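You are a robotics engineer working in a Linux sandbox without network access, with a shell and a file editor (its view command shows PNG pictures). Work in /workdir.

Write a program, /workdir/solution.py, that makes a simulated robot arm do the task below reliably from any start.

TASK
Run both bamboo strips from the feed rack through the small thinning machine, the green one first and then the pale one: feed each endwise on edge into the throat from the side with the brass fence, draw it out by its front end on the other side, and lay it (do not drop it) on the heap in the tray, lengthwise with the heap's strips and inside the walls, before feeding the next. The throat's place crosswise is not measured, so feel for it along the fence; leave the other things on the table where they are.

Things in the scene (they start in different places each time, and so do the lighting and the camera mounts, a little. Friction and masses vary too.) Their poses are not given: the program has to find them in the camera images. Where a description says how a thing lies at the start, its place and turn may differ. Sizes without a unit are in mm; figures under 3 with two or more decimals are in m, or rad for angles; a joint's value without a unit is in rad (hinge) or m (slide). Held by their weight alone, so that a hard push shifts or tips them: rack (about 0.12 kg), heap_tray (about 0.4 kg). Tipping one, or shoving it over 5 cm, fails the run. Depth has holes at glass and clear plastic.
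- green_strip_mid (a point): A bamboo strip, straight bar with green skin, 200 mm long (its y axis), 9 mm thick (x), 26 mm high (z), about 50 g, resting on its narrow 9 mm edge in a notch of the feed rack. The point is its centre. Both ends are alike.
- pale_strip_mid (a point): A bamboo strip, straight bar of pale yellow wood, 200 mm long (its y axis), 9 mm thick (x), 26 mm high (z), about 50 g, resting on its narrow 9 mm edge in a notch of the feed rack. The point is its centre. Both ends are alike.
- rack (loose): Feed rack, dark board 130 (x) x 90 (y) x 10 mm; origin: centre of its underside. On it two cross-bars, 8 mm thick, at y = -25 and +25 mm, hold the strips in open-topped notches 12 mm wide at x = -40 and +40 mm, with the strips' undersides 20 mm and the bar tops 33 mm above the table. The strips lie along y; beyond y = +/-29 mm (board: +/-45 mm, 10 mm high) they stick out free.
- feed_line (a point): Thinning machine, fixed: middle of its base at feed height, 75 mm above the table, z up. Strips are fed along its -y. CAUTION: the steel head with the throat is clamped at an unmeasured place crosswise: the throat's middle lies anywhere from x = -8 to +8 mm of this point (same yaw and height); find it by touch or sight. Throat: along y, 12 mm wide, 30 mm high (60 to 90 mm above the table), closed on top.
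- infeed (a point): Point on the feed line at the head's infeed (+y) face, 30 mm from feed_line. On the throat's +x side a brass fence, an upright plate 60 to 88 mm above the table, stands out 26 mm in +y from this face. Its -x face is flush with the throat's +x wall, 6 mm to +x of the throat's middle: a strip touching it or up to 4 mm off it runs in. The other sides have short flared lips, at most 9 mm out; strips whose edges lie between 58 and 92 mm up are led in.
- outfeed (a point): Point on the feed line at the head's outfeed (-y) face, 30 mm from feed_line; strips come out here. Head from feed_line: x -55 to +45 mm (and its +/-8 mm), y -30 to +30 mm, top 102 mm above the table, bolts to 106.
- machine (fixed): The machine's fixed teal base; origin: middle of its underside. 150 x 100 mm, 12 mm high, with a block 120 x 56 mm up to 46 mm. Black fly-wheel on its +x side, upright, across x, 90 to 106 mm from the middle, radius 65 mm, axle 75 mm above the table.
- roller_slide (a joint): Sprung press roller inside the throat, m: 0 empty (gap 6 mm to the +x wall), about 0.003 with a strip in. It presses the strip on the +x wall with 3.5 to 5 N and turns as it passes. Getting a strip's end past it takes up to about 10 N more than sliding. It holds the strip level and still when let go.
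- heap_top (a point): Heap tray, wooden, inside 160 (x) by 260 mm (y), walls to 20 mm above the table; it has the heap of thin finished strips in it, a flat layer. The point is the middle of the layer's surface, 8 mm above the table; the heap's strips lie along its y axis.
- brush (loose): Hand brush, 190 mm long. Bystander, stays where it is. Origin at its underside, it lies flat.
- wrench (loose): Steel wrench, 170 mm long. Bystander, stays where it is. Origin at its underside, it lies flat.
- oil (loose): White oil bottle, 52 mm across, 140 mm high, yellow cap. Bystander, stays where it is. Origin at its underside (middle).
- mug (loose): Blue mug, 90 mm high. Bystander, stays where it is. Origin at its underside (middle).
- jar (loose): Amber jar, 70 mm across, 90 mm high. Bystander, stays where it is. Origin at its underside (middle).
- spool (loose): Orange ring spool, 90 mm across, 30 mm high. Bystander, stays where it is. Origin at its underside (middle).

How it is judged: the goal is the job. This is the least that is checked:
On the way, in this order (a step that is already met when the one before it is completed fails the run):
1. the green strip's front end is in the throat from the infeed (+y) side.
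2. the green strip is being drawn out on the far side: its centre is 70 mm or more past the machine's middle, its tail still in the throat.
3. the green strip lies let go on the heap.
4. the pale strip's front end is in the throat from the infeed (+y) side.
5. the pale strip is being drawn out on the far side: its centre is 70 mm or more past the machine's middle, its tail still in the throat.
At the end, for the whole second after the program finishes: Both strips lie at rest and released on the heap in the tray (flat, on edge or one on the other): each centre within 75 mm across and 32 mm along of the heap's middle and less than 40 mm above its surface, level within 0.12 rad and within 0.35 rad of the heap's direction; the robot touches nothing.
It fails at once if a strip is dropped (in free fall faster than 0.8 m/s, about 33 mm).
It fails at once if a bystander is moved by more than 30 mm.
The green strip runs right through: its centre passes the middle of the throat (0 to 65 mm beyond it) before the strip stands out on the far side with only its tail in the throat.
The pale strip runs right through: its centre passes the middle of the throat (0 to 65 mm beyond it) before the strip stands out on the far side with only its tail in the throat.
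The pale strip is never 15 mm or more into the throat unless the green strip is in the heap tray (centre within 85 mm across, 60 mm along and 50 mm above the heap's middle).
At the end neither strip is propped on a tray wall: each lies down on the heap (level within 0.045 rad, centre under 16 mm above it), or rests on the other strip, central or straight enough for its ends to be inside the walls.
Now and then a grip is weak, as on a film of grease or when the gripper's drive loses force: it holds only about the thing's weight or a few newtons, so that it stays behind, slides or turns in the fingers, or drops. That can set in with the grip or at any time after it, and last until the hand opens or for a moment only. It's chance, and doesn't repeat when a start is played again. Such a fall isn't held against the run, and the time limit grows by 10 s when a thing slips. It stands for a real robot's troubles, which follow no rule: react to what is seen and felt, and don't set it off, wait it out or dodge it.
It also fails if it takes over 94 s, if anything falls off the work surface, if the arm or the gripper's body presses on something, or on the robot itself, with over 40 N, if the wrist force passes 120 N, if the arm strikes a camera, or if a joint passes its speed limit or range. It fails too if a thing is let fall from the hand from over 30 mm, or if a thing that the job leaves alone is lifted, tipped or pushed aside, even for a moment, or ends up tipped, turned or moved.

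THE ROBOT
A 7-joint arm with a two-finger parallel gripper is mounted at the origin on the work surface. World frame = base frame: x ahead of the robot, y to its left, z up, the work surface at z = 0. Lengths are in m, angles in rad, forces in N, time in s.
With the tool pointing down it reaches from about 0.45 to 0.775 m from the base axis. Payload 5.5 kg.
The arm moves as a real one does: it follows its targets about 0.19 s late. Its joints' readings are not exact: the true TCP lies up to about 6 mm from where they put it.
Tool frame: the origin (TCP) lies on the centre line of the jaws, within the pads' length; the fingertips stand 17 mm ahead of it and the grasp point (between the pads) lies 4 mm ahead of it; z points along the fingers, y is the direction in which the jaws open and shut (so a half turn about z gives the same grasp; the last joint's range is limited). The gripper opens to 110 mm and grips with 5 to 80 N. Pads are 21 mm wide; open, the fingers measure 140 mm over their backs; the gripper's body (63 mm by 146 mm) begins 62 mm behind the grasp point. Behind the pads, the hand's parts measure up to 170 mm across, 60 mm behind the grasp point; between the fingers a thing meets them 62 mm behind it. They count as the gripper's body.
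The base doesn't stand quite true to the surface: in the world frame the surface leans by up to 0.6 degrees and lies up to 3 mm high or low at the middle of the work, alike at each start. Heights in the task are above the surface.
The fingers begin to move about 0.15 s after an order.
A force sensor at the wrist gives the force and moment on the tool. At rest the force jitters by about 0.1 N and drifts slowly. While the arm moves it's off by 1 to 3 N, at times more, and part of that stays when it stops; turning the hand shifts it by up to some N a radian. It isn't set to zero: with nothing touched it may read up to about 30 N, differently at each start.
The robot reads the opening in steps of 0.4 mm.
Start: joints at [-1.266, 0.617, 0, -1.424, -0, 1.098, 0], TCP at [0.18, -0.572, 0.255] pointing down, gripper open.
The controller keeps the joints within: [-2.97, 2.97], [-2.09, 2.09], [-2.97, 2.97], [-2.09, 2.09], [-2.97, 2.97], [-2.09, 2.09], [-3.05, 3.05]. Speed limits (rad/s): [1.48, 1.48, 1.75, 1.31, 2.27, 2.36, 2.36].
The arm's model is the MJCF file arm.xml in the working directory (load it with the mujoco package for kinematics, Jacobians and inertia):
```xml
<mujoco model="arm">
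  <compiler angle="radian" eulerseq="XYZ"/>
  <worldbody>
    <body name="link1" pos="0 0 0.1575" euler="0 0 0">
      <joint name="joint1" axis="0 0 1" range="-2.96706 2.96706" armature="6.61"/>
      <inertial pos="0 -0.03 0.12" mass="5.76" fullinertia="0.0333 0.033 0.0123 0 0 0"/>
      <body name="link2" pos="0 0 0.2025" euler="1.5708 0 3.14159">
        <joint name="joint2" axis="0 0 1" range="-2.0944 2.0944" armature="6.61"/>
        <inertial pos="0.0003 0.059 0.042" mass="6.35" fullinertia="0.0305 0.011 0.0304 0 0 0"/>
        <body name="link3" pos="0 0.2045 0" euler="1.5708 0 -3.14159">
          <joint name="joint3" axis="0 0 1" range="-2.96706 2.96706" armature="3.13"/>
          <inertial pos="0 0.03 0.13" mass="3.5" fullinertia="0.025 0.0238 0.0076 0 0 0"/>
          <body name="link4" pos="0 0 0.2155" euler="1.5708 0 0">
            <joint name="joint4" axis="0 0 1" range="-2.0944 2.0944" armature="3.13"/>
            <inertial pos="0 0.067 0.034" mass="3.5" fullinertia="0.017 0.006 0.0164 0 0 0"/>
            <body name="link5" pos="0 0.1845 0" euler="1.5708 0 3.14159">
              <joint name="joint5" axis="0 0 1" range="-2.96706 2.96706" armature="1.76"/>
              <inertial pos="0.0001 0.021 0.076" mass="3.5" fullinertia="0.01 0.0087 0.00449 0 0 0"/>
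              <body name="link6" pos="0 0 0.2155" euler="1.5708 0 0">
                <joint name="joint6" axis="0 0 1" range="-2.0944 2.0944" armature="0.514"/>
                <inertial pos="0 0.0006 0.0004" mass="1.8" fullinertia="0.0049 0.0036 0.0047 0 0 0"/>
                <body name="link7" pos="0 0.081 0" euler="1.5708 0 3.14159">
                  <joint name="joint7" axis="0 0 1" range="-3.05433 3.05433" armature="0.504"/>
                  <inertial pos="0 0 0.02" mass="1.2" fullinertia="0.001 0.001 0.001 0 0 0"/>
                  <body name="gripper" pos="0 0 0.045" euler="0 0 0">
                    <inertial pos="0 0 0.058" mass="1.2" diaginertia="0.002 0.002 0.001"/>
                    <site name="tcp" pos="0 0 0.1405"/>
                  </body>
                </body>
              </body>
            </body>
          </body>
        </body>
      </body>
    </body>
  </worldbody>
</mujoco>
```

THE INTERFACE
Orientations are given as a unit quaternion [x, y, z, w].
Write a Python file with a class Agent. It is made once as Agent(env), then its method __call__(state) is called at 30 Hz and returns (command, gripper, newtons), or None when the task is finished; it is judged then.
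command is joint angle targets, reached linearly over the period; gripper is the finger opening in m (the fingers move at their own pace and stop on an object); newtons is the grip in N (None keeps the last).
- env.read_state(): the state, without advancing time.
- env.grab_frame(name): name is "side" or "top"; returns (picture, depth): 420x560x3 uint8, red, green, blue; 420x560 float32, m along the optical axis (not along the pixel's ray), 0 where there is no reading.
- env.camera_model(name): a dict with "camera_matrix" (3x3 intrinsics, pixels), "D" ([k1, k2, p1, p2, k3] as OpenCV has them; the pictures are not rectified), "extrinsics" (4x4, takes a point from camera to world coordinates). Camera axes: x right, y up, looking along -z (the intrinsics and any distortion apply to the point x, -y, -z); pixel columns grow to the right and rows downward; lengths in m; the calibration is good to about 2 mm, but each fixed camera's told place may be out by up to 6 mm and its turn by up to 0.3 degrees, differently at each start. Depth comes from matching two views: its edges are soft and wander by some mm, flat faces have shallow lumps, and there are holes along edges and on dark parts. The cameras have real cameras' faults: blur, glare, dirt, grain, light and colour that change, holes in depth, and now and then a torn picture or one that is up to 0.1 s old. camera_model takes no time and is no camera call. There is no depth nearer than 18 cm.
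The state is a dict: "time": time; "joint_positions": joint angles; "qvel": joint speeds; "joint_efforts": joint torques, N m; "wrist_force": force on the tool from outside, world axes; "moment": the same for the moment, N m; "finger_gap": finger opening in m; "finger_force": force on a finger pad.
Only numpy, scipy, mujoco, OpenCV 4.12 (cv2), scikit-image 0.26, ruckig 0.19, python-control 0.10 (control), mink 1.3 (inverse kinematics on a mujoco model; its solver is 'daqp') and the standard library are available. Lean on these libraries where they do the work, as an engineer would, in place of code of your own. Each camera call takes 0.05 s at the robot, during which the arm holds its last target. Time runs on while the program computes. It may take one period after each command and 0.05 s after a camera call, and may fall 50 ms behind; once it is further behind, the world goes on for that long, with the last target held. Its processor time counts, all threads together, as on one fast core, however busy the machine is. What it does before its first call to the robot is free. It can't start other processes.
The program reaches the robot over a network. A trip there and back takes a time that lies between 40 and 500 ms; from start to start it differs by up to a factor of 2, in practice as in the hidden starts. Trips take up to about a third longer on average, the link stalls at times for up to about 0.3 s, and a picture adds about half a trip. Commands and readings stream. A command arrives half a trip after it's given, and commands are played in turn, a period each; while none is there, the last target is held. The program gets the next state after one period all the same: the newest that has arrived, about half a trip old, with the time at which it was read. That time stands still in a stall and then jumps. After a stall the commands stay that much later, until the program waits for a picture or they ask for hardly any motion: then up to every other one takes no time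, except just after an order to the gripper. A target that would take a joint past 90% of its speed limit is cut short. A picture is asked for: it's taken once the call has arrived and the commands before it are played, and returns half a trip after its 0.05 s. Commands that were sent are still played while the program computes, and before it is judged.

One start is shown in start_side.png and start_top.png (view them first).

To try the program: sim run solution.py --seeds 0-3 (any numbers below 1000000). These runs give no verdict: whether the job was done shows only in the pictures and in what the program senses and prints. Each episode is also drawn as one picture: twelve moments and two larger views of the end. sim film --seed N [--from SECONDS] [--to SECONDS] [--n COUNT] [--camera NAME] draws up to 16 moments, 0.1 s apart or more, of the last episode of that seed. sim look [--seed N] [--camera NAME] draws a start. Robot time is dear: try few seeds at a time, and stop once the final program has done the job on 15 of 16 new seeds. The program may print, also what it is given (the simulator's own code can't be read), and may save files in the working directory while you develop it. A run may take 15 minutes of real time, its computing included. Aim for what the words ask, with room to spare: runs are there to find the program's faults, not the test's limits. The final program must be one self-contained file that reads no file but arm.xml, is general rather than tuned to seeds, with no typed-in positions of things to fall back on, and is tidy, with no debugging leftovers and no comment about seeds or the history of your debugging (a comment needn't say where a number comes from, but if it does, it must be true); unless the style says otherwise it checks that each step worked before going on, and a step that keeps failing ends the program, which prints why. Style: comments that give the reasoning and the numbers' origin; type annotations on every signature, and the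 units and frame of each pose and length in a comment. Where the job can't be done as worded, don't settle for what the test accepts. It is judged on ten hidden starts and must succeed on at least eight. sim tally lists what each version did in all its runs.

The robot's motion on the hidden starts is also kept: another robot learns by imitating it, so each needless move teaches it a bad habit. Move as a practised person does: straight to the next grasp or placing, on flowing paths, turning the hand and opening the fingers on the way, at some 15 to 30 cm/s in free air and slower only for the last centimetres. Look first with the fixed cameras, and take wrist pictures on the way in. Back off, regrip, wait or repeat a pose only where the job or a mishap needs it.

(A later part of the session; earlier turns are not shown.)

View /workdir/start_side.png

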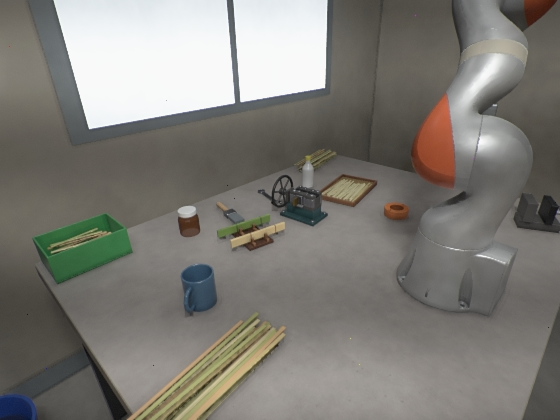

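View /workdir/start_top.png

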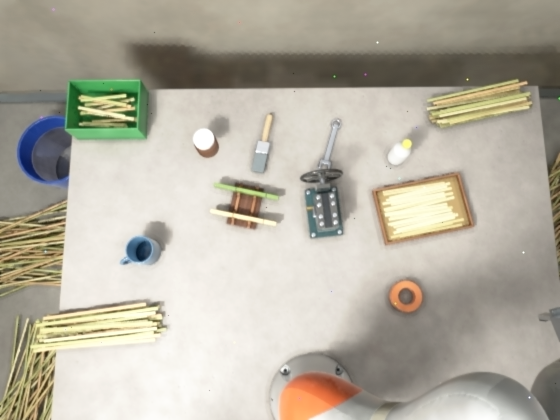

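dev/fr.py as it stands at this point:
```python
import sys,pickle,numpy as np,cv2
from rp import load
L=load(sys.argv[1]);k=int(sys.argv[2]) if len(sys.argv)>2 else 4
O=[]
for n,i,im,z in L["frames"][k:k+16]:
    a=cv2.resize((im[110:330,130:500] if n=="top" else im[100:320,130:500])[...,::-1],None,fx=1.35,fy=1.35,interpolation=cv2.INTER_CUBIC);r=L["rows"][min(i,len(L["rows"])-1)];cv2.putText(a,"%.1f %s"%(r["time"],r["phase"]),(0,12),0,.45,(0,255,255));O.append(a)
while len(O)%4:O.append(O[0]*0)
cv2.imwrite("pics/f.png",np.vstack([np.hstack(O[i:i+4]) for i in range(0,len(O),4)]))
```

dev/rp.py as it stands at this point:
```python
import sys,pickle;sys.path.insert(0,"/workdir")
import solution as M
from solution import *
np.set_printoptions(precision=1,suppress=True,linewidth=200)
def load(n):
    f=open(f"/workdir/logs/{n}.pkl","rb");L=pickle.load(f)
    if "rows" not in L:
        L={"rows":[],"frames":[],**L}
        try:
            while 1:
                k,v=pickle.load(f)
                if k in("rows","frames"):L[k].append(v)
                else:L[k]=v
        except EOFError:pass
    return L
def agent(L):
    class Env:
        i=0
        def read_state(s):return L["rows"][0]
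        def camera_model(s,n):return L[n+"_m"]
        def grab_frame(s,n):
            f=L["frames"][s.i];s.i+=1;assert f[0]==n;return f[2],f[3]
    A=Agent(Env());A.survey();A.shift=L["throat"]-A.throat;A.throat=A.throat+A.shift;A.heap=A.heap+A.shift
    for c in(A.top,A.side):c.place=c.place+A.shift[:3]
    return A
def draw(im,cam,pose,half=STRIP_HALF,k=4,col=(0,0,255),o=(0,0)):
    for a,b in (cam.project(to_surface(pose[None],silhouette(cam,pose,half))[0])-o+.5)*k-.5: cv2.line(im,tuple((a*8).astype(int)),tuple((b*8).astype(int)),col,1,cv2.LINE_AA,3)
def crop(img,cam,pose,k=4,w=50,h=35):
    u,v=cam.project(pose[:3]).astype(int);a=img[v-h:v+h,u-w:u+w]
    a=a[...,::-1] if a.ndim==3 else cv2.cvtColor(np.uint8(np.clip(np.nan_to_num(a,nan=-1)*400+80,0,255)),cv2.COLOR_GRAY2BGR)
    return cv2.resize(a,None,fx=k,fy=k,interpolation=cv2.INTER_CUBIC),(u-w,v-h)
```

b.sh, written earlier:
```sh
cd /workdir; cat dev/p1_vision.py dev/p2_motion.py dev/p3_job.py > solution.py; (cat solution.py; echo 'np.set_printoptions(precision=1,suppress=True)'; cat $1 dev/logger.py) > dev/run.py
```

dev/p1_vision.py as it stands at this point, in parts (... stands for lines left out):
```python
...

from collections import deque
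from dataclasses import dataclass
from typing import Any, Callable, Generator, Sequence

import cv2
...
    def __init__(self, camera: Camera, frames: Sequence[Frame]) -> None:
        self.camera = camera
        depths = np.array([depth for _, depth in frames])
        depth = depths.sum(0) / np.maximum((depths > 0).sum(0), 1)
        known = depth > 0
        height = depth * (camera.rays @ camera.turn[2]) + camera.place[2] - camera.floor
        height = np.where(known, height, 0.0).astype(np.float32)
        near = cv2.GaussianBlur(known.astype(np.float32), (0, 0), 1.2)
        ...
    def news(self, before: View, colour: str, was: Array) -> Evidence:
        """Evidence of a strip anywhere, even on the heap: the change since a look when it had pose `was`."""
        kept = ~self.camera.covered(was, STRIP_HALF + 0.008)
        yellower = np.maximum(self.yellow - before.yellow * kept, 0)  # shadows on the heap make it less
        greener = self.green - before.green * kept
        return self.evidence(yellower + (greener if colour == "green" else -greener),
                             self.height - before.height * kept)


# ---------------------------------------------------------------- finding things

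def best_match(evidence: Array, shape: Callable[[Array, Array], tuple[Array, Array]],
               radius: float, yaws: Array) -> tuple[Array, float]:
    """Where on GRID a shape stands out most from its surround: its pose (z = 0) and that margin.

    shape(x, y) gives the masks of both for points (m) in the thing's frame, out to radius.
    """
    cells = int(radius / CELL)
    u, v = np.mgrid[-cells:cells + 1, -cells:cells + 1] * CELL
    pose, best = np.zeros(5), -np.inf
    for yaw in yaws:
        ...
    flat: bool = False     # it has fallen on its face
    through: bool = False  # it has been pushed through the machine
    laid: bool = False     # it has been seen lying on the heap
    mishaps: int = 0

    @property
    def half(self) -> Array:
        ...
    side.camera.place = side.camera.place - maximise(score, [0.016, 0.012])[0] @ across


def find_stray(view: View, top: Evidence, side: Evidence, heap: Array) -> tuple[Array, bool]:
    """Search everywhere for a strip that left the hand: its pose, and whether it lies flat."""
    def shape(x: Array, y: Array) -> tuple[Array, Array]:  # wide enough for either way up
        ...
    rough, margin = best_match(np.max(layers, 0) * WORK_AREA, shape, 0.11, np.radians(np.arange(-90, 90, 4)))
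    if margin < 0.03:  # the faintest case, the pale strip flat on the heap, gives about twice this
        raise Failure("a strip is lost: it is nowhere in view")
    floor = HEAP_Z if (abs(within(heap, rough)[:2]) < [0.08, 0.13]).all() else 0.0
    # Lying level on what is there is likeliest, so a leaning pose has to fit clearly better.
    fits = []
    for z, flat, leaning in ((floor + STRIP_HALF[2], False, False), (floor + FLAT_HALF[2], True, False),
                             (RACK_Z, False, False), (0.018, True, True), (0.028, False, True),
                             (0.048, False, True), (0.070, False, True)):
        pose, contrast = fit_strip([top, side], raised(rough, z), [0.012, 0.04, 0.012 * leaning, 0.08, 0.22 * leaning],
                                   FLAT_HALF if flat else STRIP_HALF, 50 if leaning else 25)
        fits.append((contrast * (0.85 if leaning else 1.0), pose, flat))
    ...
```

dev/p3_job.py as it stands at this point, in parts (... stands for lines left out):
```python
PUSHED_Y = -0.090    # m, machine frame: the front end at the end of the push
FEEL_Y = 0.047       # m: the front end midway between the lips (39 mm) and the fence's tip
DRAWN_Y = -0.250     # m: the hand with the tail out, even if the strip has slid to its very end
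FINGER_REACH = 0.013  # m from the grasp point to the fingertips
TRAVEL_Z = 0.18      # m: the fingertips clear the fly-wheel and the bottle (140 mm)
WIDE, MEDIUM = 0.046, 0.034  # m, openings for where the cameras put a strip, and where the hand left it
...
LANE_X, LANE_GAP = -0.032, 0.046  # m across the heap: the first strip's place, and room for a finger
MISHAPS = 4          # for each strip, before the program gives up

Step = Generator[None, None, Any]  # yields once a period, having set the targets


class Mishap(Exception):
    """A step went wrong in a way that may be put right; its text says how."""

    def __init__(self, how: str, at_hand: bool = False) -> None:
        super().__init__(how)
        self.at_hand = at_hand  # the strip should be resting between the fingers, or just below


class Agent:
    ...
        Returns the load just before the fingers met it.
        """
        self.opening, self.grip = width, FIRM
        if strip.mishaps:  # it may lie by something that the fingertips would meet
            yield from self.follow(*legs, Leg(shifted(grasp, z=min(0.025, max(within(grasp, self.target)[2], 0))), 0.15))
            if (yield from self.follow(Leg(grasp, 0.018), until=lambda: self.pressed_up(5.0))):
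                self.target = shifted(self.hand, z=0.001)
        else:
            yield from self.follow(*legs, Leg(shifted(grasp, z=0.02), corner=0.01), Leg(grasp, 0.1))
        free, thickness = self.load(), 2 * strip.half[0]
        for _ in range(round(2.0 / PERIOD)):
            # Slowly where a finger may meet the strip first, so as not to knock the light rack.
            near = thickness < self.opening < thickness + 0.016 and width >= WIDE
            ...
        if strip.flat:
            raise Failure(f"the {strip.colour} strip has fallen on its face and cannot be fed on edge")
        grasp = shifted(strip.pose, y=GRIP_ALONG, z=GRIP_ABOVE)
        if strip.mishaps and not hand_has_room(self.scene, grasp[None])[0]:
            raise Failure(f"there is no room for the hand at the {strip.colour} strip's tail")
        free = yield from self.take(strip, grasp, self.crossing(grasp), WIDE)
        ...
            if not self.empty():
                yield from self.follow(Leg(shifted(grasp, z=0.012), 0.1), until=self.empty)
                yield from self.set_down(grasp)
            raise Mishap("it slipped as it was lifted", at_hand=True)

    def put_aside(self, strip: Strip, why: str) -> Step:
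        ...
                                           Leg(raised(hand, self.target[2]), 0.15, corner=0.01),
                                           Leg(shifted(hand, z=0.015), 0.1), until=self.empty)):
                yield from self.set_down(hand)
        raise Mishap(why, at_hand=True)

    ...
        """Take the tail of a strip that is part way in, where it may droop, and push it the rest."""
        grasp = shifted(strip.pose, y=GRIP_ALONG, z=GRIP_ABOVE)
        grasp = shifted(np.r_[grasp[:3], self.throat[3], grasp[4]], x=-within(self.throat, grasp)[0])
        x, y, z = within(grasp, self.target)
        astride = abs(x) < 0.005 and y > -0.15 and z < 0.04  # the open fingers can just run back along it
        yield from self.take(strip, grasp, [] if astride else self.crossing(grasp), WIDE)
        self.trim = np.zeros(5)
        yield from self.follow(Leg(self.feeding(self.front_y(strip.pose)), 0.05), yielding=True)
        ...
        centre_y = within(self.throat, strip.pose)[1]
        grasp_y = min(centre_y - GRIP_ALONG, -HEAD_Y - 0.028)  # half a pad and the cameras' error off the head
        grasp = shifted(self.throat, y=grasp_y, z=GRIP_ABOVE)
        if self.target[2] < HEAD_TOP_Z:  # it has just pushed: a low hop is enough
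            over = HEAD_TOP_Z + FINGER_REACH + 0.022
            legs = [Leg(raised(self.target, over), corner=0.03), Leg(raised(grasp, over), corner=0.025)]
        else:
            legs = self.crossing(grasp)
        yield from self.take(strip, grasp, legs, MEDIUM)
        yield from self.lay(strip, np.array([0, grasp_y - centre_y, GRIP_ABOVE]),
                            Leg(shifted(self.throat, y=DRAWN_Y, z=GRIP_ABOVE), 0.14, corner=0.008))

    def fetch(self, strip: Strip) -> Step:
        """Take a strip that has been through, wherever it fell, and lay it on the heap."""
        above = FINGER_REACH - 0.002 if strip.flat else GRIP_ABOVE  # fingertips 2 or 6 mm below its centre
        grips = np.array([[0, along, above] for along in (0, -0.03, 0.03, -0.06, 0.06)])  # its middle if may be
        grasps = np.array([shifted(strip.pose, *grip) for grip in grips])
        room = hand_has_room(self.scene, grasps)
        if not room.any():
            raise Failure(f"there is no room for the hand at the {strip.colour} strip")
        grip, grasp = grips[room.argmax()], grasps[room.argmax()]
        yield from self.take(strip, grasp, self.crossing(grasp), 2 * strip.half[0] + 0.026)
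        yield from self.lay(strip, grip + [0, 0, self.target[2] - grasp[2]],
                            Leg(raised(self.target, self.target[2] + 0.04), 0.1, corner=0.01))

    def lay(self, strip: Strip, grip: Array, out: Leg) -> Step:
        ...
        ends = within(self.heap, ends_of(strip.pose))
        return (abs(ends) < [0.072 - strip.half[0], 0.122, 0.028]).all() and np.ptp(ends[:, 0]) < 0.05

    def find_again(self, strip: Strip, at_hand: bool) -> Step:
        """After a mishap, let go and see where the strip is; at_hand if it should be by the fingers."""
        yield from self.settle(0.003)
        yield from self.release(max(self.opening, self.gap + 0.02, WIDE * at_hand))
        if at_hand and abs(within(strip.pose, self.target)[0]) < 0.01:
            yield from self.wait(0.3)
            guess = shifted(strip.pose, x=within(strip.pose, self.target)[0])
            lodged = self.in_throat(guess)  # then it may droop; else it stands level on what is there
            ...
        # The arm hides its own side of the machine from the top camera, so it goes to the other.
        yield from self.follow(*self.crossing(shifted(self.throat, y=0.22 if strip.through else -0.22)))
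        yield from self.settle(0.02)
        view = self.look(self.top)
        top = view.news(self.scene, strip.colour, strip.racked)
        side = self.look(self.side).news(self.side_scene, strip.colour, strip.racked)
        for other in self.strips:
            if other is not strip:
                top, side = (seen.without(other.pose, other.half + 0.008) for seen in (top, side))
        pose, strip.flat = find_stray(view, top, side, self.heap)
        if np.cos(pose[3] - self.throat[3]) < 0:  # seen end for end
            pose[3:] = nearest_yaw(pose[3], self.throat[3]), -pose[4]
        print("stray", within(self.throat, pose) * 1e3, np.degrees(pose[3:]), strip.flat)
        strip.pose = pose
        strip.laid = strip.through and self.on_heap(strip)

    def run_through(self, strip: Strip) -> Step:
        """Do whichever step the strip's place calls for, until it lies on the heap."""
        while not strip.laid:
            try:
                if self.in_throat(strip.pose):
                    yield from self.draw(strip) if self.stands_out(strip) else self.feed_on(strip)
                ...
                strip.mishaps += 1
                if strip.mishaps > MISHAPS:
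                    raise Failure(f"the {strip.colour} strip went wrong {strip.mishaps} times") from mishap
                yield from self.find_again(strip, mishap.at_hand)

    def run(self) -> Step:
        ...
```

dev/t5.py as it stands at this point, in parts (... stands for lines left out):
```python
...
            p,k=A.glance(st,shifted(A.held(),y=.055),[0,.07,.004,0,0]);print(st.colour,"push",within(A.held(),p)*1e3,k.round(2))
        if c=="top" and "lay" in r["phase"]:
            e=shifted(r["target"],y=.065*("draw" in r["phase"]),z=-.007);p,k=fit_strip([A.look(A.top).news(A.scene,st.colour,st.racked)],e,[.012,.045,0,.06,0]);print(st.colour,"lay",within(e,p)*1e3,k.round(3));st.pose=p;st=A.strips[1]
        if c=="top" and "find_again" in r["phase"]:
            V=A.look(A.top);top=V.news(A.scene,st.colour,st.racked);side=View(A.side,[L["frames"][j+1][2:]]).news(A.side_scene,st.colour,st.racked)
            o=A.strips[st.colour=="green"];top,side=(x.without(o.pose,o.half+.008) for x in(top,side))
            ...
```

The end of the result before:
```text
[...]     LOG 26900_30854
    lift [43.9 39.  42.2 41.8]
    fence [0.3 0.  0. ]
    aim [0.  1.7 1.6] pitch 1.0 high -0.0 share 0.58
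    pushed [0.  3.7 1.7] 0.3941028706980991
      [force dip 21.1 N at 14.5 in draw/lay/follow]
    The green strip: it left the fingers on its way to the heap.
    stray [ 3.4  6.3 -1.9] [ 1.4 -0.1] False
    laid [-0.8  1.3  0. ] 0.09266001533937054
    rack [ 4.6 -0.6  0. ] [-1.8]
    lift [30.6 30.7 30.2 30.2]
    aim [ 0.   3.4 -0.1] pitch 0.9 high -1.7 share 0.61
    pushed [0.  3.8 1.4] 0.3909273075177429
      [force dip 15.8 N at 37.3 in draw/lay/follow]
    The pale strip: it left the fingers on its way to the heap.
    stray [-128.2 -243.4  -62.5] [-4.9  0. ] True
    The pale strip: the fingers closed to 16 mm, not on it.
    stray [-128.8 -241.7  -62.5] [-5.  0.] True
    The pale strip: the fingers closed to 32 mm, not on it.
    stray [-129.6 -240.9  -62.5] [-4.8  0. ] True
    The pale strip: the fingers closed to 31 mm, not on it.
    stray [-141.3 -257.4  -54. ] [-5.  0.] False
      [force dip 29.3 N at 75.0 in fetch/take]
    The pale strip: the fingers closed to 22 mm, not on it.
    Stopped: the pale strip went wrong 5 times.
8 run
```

```bash
cd /workdir; python dev/plot.py 26900_30854 35 58; python dev/fr.py 26900_30854 10
```

View /workdir/pics/a.png

View /workdir/pics/f.png

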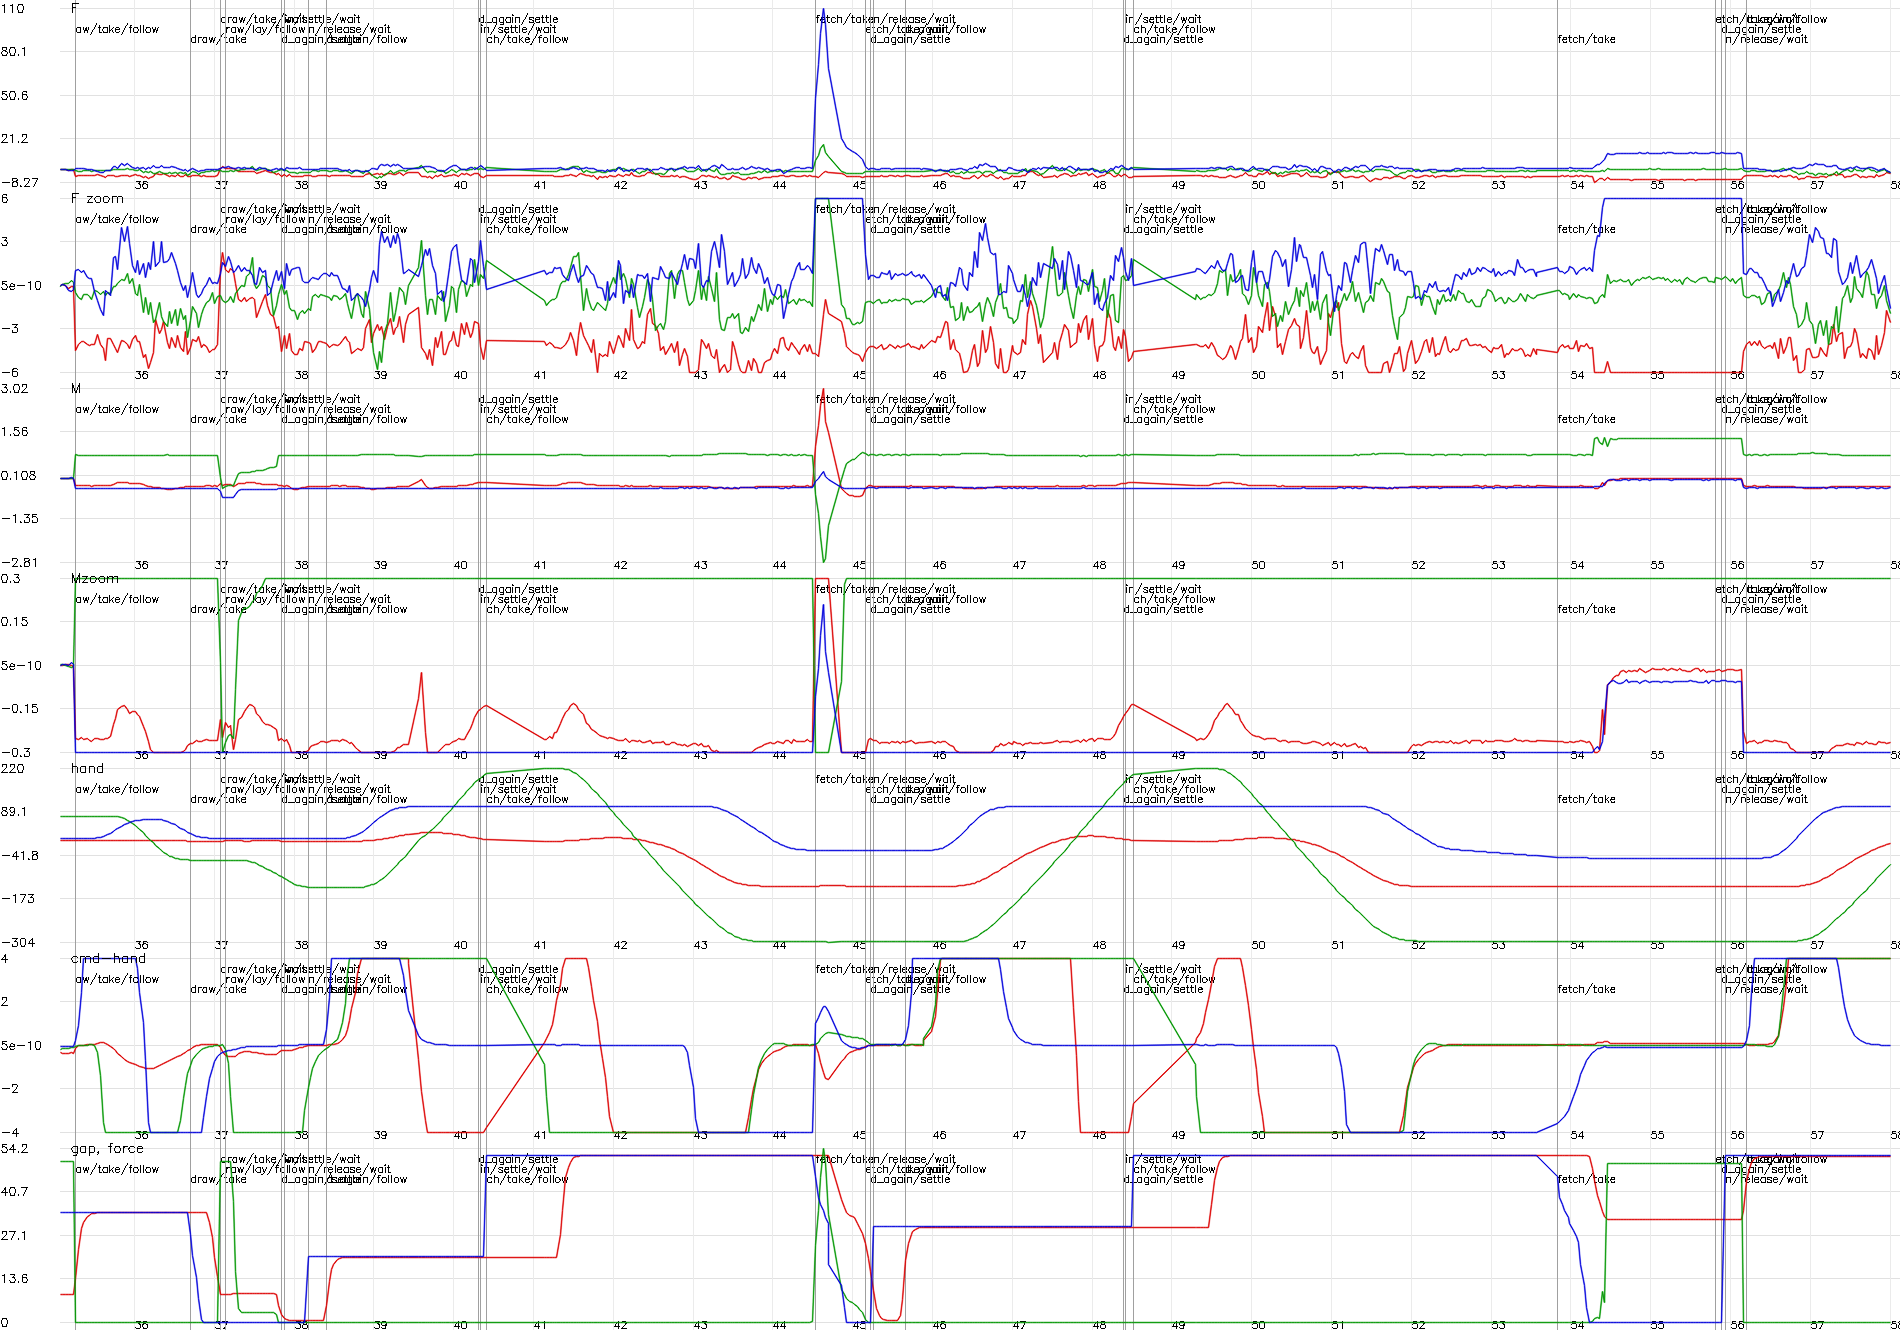

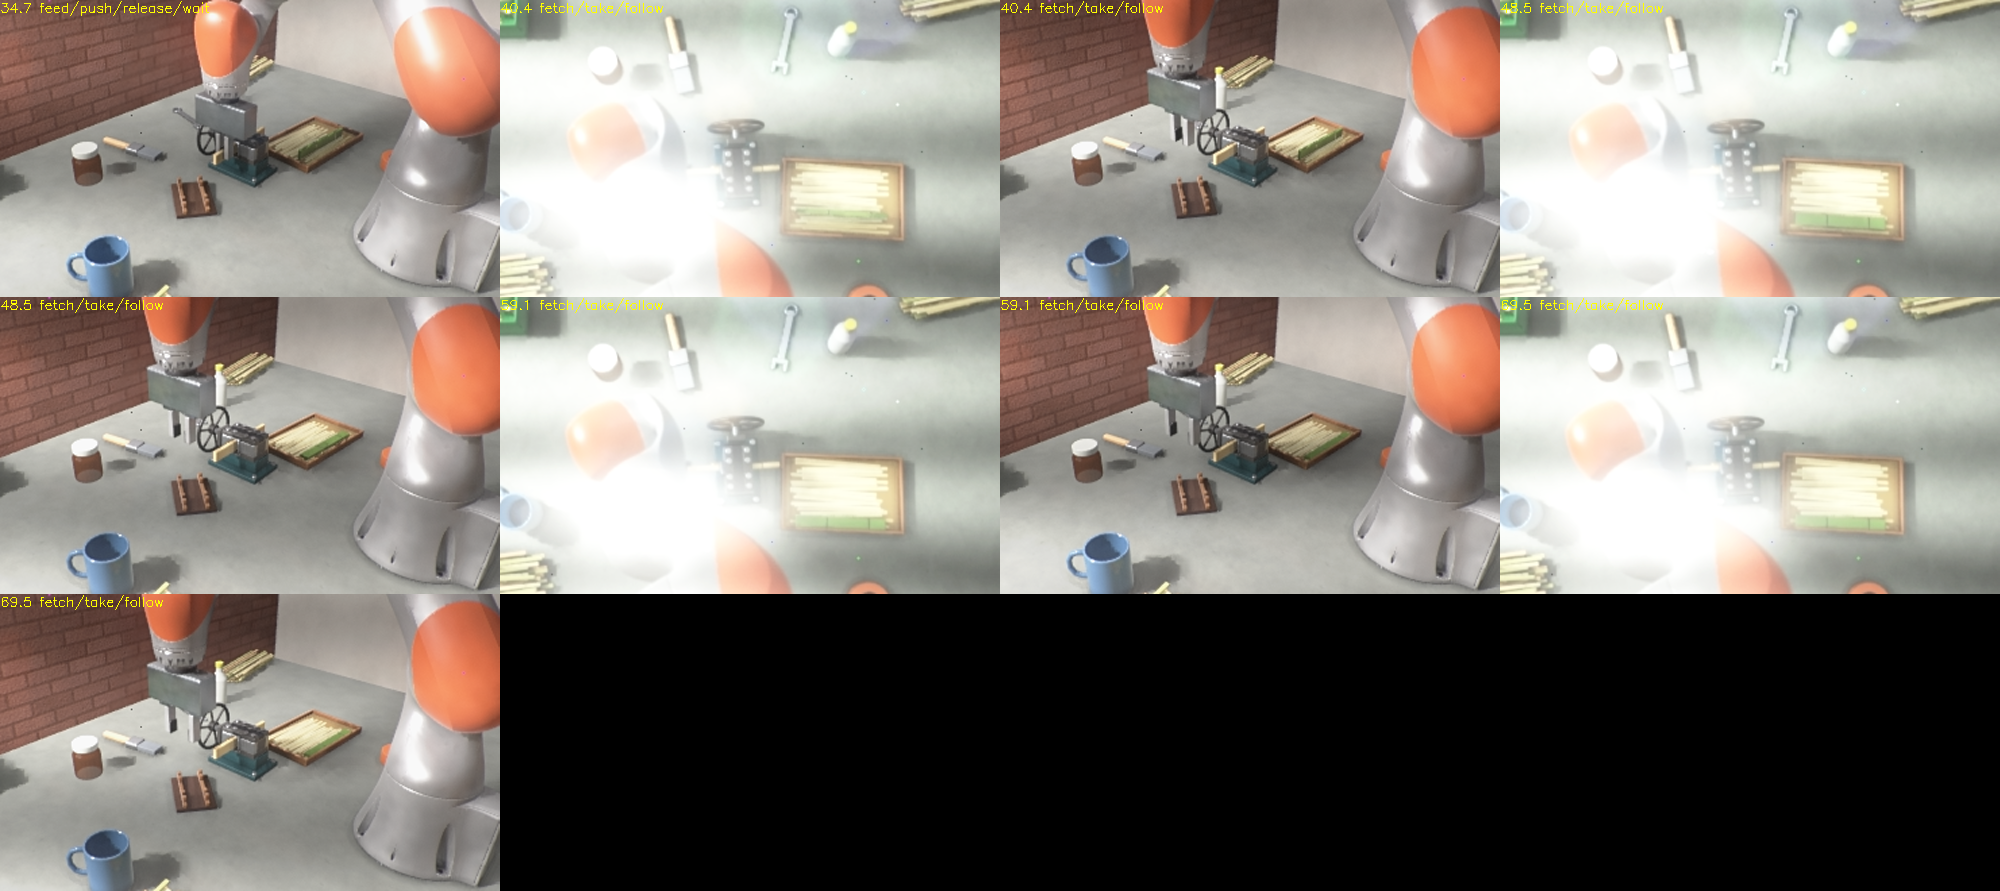

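```bash
cd /workdir; python - <<'E'
s=open("dev/p1_vision.py").read()
a=s.index("        yellower = np.maximum");b=s.index("\n\n# ---------------------------------------------------------------- finding")
s=s[:a]+'''        yellower = np.maximum(self.yellow - before.yellow * kept, 0)  # shadows on the heap make it less
        greener = self.green - before.green * kept
        rise = self.height - before.height * kept
        # Glare and shadows change colours too, but only a thing that has come there is any higher.
        risen = np.clip(cv2.GaussianBlur(rise, (0, 0), 1.5) / 0.004, 0, 1)
        return self.evidence((yellower + (greener if colour == "green" else -greener)) * risen, rise)

    def scattered(self, evidence: Evidence) -> Array:
        """The evidence on GRID, each pixel put where its depth says it is."""
        arm = cv2.dilate(np.uint8(self.height > ARM_Z), np.ones((7, 7))) > 0  # with its blurred rim
        cells = ((self.camera.cloud(self.depth)[..., :2] - GRID[0, 0]) / CELL).round().astype(int)
        used = (self.depth > 0) & ~arm & (evidence.image > 0) & ((cells >= 0) & (cells < GRID.shape[:2])).all(-1)
        plan = np.zeros(GRID.shape[:2], np.float32)
        np.maximum.at(plan, tuple(cells[used].T), np.minimum(evidence.image[used], 0.25))
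        return plan
'''+s[b:]
s=s.replace('''        depth = depths.sum(0) / np.maximum((depths > 0).sum(0), 1)
        known = depth > 0
        height = depth *''','''        self.depth = depths.sum(0) / np.maximum((depths > 0).sum(0), 1)  # m, 0 where there is none
        known = self.depth > 0
        height = self.depth *''')
a=s.index("def find_stray");b=s.index("    floor = HEAP_Z if")
s=s[:a]+'''def find_stray(views: Sequence[View], evidence: Sequence[Evidence], heap: Array) -> tuple[Array, bool]:
    """Search everywhere for a strip that left the hand: its pose, and whether it lies flat."""
    def shape(x: Array, y: Array) -> tuple[Array, Array]:  # wide enough for either way up
        return (abs(x) < 0.007) & (abs(y) < 0.1), (abs(x) > 0.018) & (abs(x) < 0.03) & (abs(y) < 0.1)

    plan = sum(view.scattered(seen) for view, seen in zip(views, evidence))
    rough, margin = best_match(plan * WORK_AREA, shape, 0.11, np.radians(np.arange(-90, 90, 4)))
    print("margin", margin)
    if margin < 0.03:  # the faintest case, the pale strip flat on the heap, gives about twice this
        raise Failure("a strip is lost: it is nowhere in view")
'''+s[b:]
s=s.replace("fit_strip([top, side], raised(rough, z)","fit_strip(evidence, raised(rough, z)")
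s=s.replace("    mishaps: int = 0\n","    strayed: bool = False  # it was last found by a search, so may lie by anything\n")
open("dev/p1_vision.py","w").write(s)

s=open("dev/p3_job.py").read()
a=s.index("        if strip.mishaps:  # it may");b=s.index("                self.target = shifted(self.hand, z=0.001)")
s=s[:a]+'''        if strip.strayed:  # the fingertips may meet something; slowly, as the arm gives only 1 mm to 40 N
            yield from self.follow(*legs, Leg(shifted(grasp, z=0.022), 0.15))
            yield from self.settle(0.001)
            if (yield from self.follow(Leg(grasp, 0.008), until=lambda: self.pressed_up(4.0))):
'''+s[b:]
s=s.replace('''        else:
            yield from self.follow(*legs, Leg(shifted(grasp, z=0.02), corner=0.01), Leg(grasp, 0.1))
''','''        else:
            above = [Leg(shifted(grasp, z=0.02), corner=0.01)] if legs else []
            yield from self.follow(*legs, *above, Leg(grasp, 0.1))
        strip.strayed = False
''')
s=s.replace("if strip.mishaps and not hand_has_room","if strip.strayed and not hand_has_room")
s=s.replace('''        x, y, z = within(grasp, self.target)
        astride = abs(x) < 0.005 and y > -0.15 and z < 0.04  # the open fingers can just run back along it
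        yield from self.take(strip, grasp, [] if astride else self.crossing(grasp), WIDE)''','''        # Unless the hand has been away, the open fingers just run back along the strip.
        yield from self.take(strip, grasp, self.crossing(grasp) if strip.strayed else [], WIDE)''')
a=s.index("        if self.target[2] < HEAD_TOP_Z:");b=s.index("    def fetch")
s=s[:a]+'''        over = HEAD_TOP_Z + FINGER_REACH + 0.022
        if strip.strayed:
            legs = self.crossing(grasp)
        elif within(self.throat, self.target)[1] > 0:  # it has just pushed: a low hop is enough
            legs = [Leg(raised(self.target, over), corner=0.03), Leg(raised(grasp, over), corner=0.025)]
        else:                                          # it has slid off the front end
            legs = []
        yield from self.take(strip, grasp, legs, MEDIUM)
        try:
            yield from self.lay(strip, np.array([0, grasp_y - centre_y, GRIP_ABOVE]),
                                Leg(shifted(self.throat, y=DRAWN_Y, z=GRIP_ABOVE), 0.14, corner=0.008))
        except Mishap:
            # Fingers that slide off meet as the pads pass the front end, which tells where the strip is.
            centre_y = within(self.throat, self.hand)[1] + PAD_HALF + 0.005 + STRIP_HALF[1]
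            if not self.empty() or centre_y + STRIP_HALF[1] < 0.015:  # the roller no longer holds its tail
                raise
            strip.pose = shifted(self.throat, y=centre_y)
            raise Mishap("it stayed behind as the hand pulled", "known") from None

'''+s[b:]
s=s.replace('''    def __init__(self, how: str, at_hand: bool = False) -> None:
        super().__init__(how)
        self.at_hand = at_hand  # the strip should be resting between the fingers, or just below
''','''    def __init__(self, how: str, place: Whereabouts = "unknown") -> None:
        super().__init__(how)
        self.place = place
''')
s=s.replace('''having set the targets
''','''having set the targets
# Of a strip after a mishap: "at hand" is resting between the fingers, or just below them.
Whereabouts = Literal["known", "at hand", "unknown"]
''')
s=s.replace("at_hand=True",'"at hand"').replace("mishap.at_hand","mishap.place")
s=s.replace("FINGER_REACH = 0.013 ","PAD_HALF = 0.0105    # m, along the strip\nFINGER_REACH = 0.013 ")
a=s.index("    def find_again");b=s.index("            yield from self.wait(0.3)")
s=s[:a]+'''    def find_again(self, strip: Strip, place: Whereabouts) -> Step:
        """After a mishap, let go and see where the strip is."""
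        yield from self.settle(0.003)
        yield from self.release(max(self.opening, self.gap + 0.02, WIDE if place == "at hand" else 0))
        if place == "known":
            return
        if place == "at hand" and abs(within(strip.pose, self.target)[0]) < 0.01:
'''+s[b:]
a=s.index("        view = self.look(self.top)\n        top = view.news");b=s.index("        if np.cos(pose[3]")
s=s[:a]+'''        views = [self.look(self.top), self.look(self.side)]
        other = next(other for other in self.strips if other is not strip)
        evidence = [view.news(before, strip.colour, strip.racked).without(other.pose, other.half + 0.008)
                    for view, before in zip(views, (self.scene, self.side_scene))]
        pose, strip.flat = find_stray(views, evidence, self.heap)
'''+s[b:]
s=s.replace("        strip.pose = pose\n        strip.laid","        strip.pose, strip.strayed = pose, True\n        strip.laid")
s=s.replace('''        while not strip.laid:
''','''        mishaps = 0
        while not strip.laid:
''').replace("strip.mishaps","mishaps")
open("dev/p3_job.py","w").write(s)
s=open("dev/p1_vision.py").read().replace("Generator, Sequence","Generator, Literal, Sequence");open("dev/p1_vision.py","w").write(s)
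E
sh dev/b.sh
cat > dev/t5.py <<'E'
from rp import *
import time,glob,os
O=[]
for n in sys.argv[1:]:
    L=load(n);A=agent(L);R=L["rows"];st=A.strips[0];print(n)
    for s in A.strips:s.pose=s.pose+A.shift;s.racked=s.racked+A.shift
    for j,(c,i,im,z) in enumerate(L["frames"]):
        if j<4 or i<1:continue
        r=R[i-1];A.target=r["target"];A.look=lambda cam:View(cam,[(im,z)]);t=time.time()
        if c=="top" and "lay" in r["phase"]:
            e=shifted(r["target"],y=.065*("draw" in r["phase"]),z=-.007);p,k=fit_strip([A.look(A.top).news(A.scene,st.colour,st.racked)],e,[.012,.045,0,.06,0]);print(st.colour,"lay",within(e,p)*1e3,k.round(3));st.pose=p;st=A.strips[1]
        if c=="top" and "find_again" in r["phase"]:
            Vs=[A.look(A.top),View(A.side,[L["frames"][j+1][2:]])];o=A.strips[st.colour=="green"]
            ev=[v.news(b,st.colour,st.racked).without(o.pose,o.half+.008) for v,b in zip(Vs,(A.scene,A.side_scene))]
            O.append(np.hstack([v.scattered(e)[40:140,50:300][::-1,::-1] for v,e in zip(Vs,ev)]))
            p,f=find_stray(Vs,ev,A.heap);print(st.colour,"stray",within(A.heap,p)*1e3,within(A.throat,p)*1e3,np.degrees(p[3:]-A.heap[3:]),f,round(time.time()-t,2))
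while len(O)%3:O.append(O[0]*0)
cv2.imwrite("pics/a.png",np.uint8(np.vstack([np.hstack(O[i:i+3]) for i in range(0,len(O),3)])*1000))
E
python dev/t5.py 26900_30854 26317_16262 26317_16263 26317_16265 26754_23815 26842_28149 26842_28150 26891_30312 26889_30225
python - <<'E'
import sys;sys.path.insert(0,"dev")
from rp import *
L=load("26900_30854");th=L["throat"]
for a,b in((14.3,15.4),(37.2,38)):
  print([(round(within(th,r["hand"])[1]*1e3),round(r["finger_gap"]*1e3,1),round(r["finger_force"],1)) for r in L["rows"] if a<r["time"]<b])
E
```

View /workdir/pics/a.png

```text
26900_30854
margin 0.15327107906341553
green stray [ 44.8 246.2  65.6] [ 3.4  6.3 -1.4] [5.1 0.1] False 0.65
green lay [-0.7  1.6  0. ] 0.101
margin 0.09617108106613159
pale stray [ 40.9 248.7  66.8] [-0.1  9.2 -0.2] [ 6.9 -0.3] False 0.64
margin 0.14302362501621246
pale stray [ 43.2 251.1  65.7] [ 2.4 11.3 -1.3] [ 4.5 -1.1] False 0.64
margin 0.135038822889328
pale stray [ 42.6 252.   66.8] [ 1.9 12.3 -0.2] [ 4.9 -1.4] False 0.65
margin 0.15710259974002838
pale stray [ 44.6 248.1  63.7] [ 3.4  8.2 -3.3] [ 5.1 -0.4] False 0.71
26317_16262
green lay [-3.6 -1.1  0. ] 0.106
pale lay [-3.9  1.6  0. ] 0.062
margin 0.1635778248310089
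pale stray [ 6.6 -2.5 13. ] [ -36.  -276.4  -54. ] [0.5 0. ] False 0.7
margin 0.15637101233005524
pale stray [ 3.  -0.7 13. ] [ -39.5 -274.4  -54. ] [0.1 0. ] False 0.66
margin 0.1698494553565979
pale stray [ 3.2 -0.7 13. ] [ -39.3 -274.4  -54. ] [0.2 0. ] False 0.66
margin 0.1719309538602829
pale stray [ 3.  -4.1 13. ] [ -39.6 -277.8  -54. ] [0.4 0. ] False 0.66
pale lay [-5.4  5.5  0. ] 0.041
26317_16263
green lay [-3.6  5.   0. ] 0.114
pale lay [-4.9  1.7  0. ] 0.057
margin 0.16663630306720734
pale stray [ 8.4 -1.1 13. ] [  47.9 -232.4  -54. ] [-0.1  0. ] False 0.67
26317_16265
margin 0.38757771253585815
green stray [-26.7 490.2   5. ] [-67.4 187.  -62. ] [-13.4   0. ] False 0.67
margin 0.37189823389053345
green stray [-27.6 487.    5. ] [-68.9 184.  -62. ] [-13.2   0. ] False 0.64
green lay [-4.4 -6.3  0. ] 0.101
pale lay [-3.7  2.   0. ] 0.062
margin 0.10429409891366959
pale stray [ 3.8 -9.9 13. ] [-123.8 -310.8  -54. ] [-2.4  0. ] False 0.64
margin 0.09681042283773422
pale stray [ 5.2 -7.4 13. ] [-122.1 -308.5  -54. ] [-0.4  0. ] False 0.66
margin 0.14904406666755676
pale stray [ 3.8 -4.6  4.5] [-122.9 -305.6  -62.5] [-1.5  0. ] True 0.66
26754_23815
green lay [-1.8 -6.3  0. ] 0.098
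margin 0.3660022020339966
pale stray [ 78.  670.5  25. ] [ 66.7 346.6 -42. ] [-26.3   0. ] False 0.64
pale lay [-2.5  4.2  0. ] 0.06
26842_28149
green lay [-6.5 -0.8  0. ] 0.086
pale lay [-8.6 -3.3  0. ] 0.057
26842_28150
green lay [-2.  -2.8  0. ] 0.101
pale lay [-2.2  4.4  0. ] 0.041
26891_30312
green lay [-1.6  3.   0. ] 0.131
pale lay [-4.1 14.7  0. ] 0.05
26889_30225
green lay [-2.  -2.4  0. ] 0.195
pale lay [-5.  -4.3  0. ] 0.08
[(-58, 9.0, 9.8), (-58, 8.6, 49.9), (-58, 8.6, 49.9), (-58, 8.6, 49.9), (-58, 8.6, 49.9), (-58, 8.6, 49.9), (-58, 9.0, 21.1), (-58, 9.0, 9.5), (-58, 9.0, 6.2), (-58, 9.0, 5.8), (-58, 9.0, 5.7), (-59, 9.0, 5.7), (-60, 9.0, 5.7), (-62, 9.0, 5.7), (-63, 9.0, 5.7), (-66, 9.0, 5.7), (-70, 9.0, 5.7), (-74, 9.0, 5.7), (-76, 9.0, 5.7), (-82, 9.0, 5.7), (-86, 9.0, 5.7), (-90, 9.0, 5.7), (-95, 9.0, 5.7), (-100, 8.6, 5.4), (-101, 7.1, 0.0), (-101, 7.1, 0.0), (-101, 7.1, 0.0), (-101, 7.1, 0.0), (-101, 7.1, 0.0), (-126, 0.4, 0.0), (-130, 0.4, 0.0), (-133, 0.4, 0.0)]
[(-58, 9.0, 37.5), (-58, 9.0, 15.8), (-58, 9.0, 4.3), (-58, 9.0, 3.1), (-59, 9.0, 2.9), (-60, 9.0, 2.8), (-61, 9.0, 2.8), (-63, 9.0, 2.8), (-65, 9.0, 2.8), (-69, 9.0, 2.8), (-72, 9.0, 2.8), (-77, 9.0, 2.8), (-81, 9.0, 2.8), (-84, 9.0, 2.8), (-90, 9.0, 2.8), (-94, 9.0, 2.8), (-99, 8.6, 2.2), (-102, 5.2, 0.0), (-108, 2.2, 0.0), (-113, 1.1, 0.0), (-116, 0.7, 0.0), (-122, 0.4, 0.0), (-125, 0.4, 0.0)]
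```

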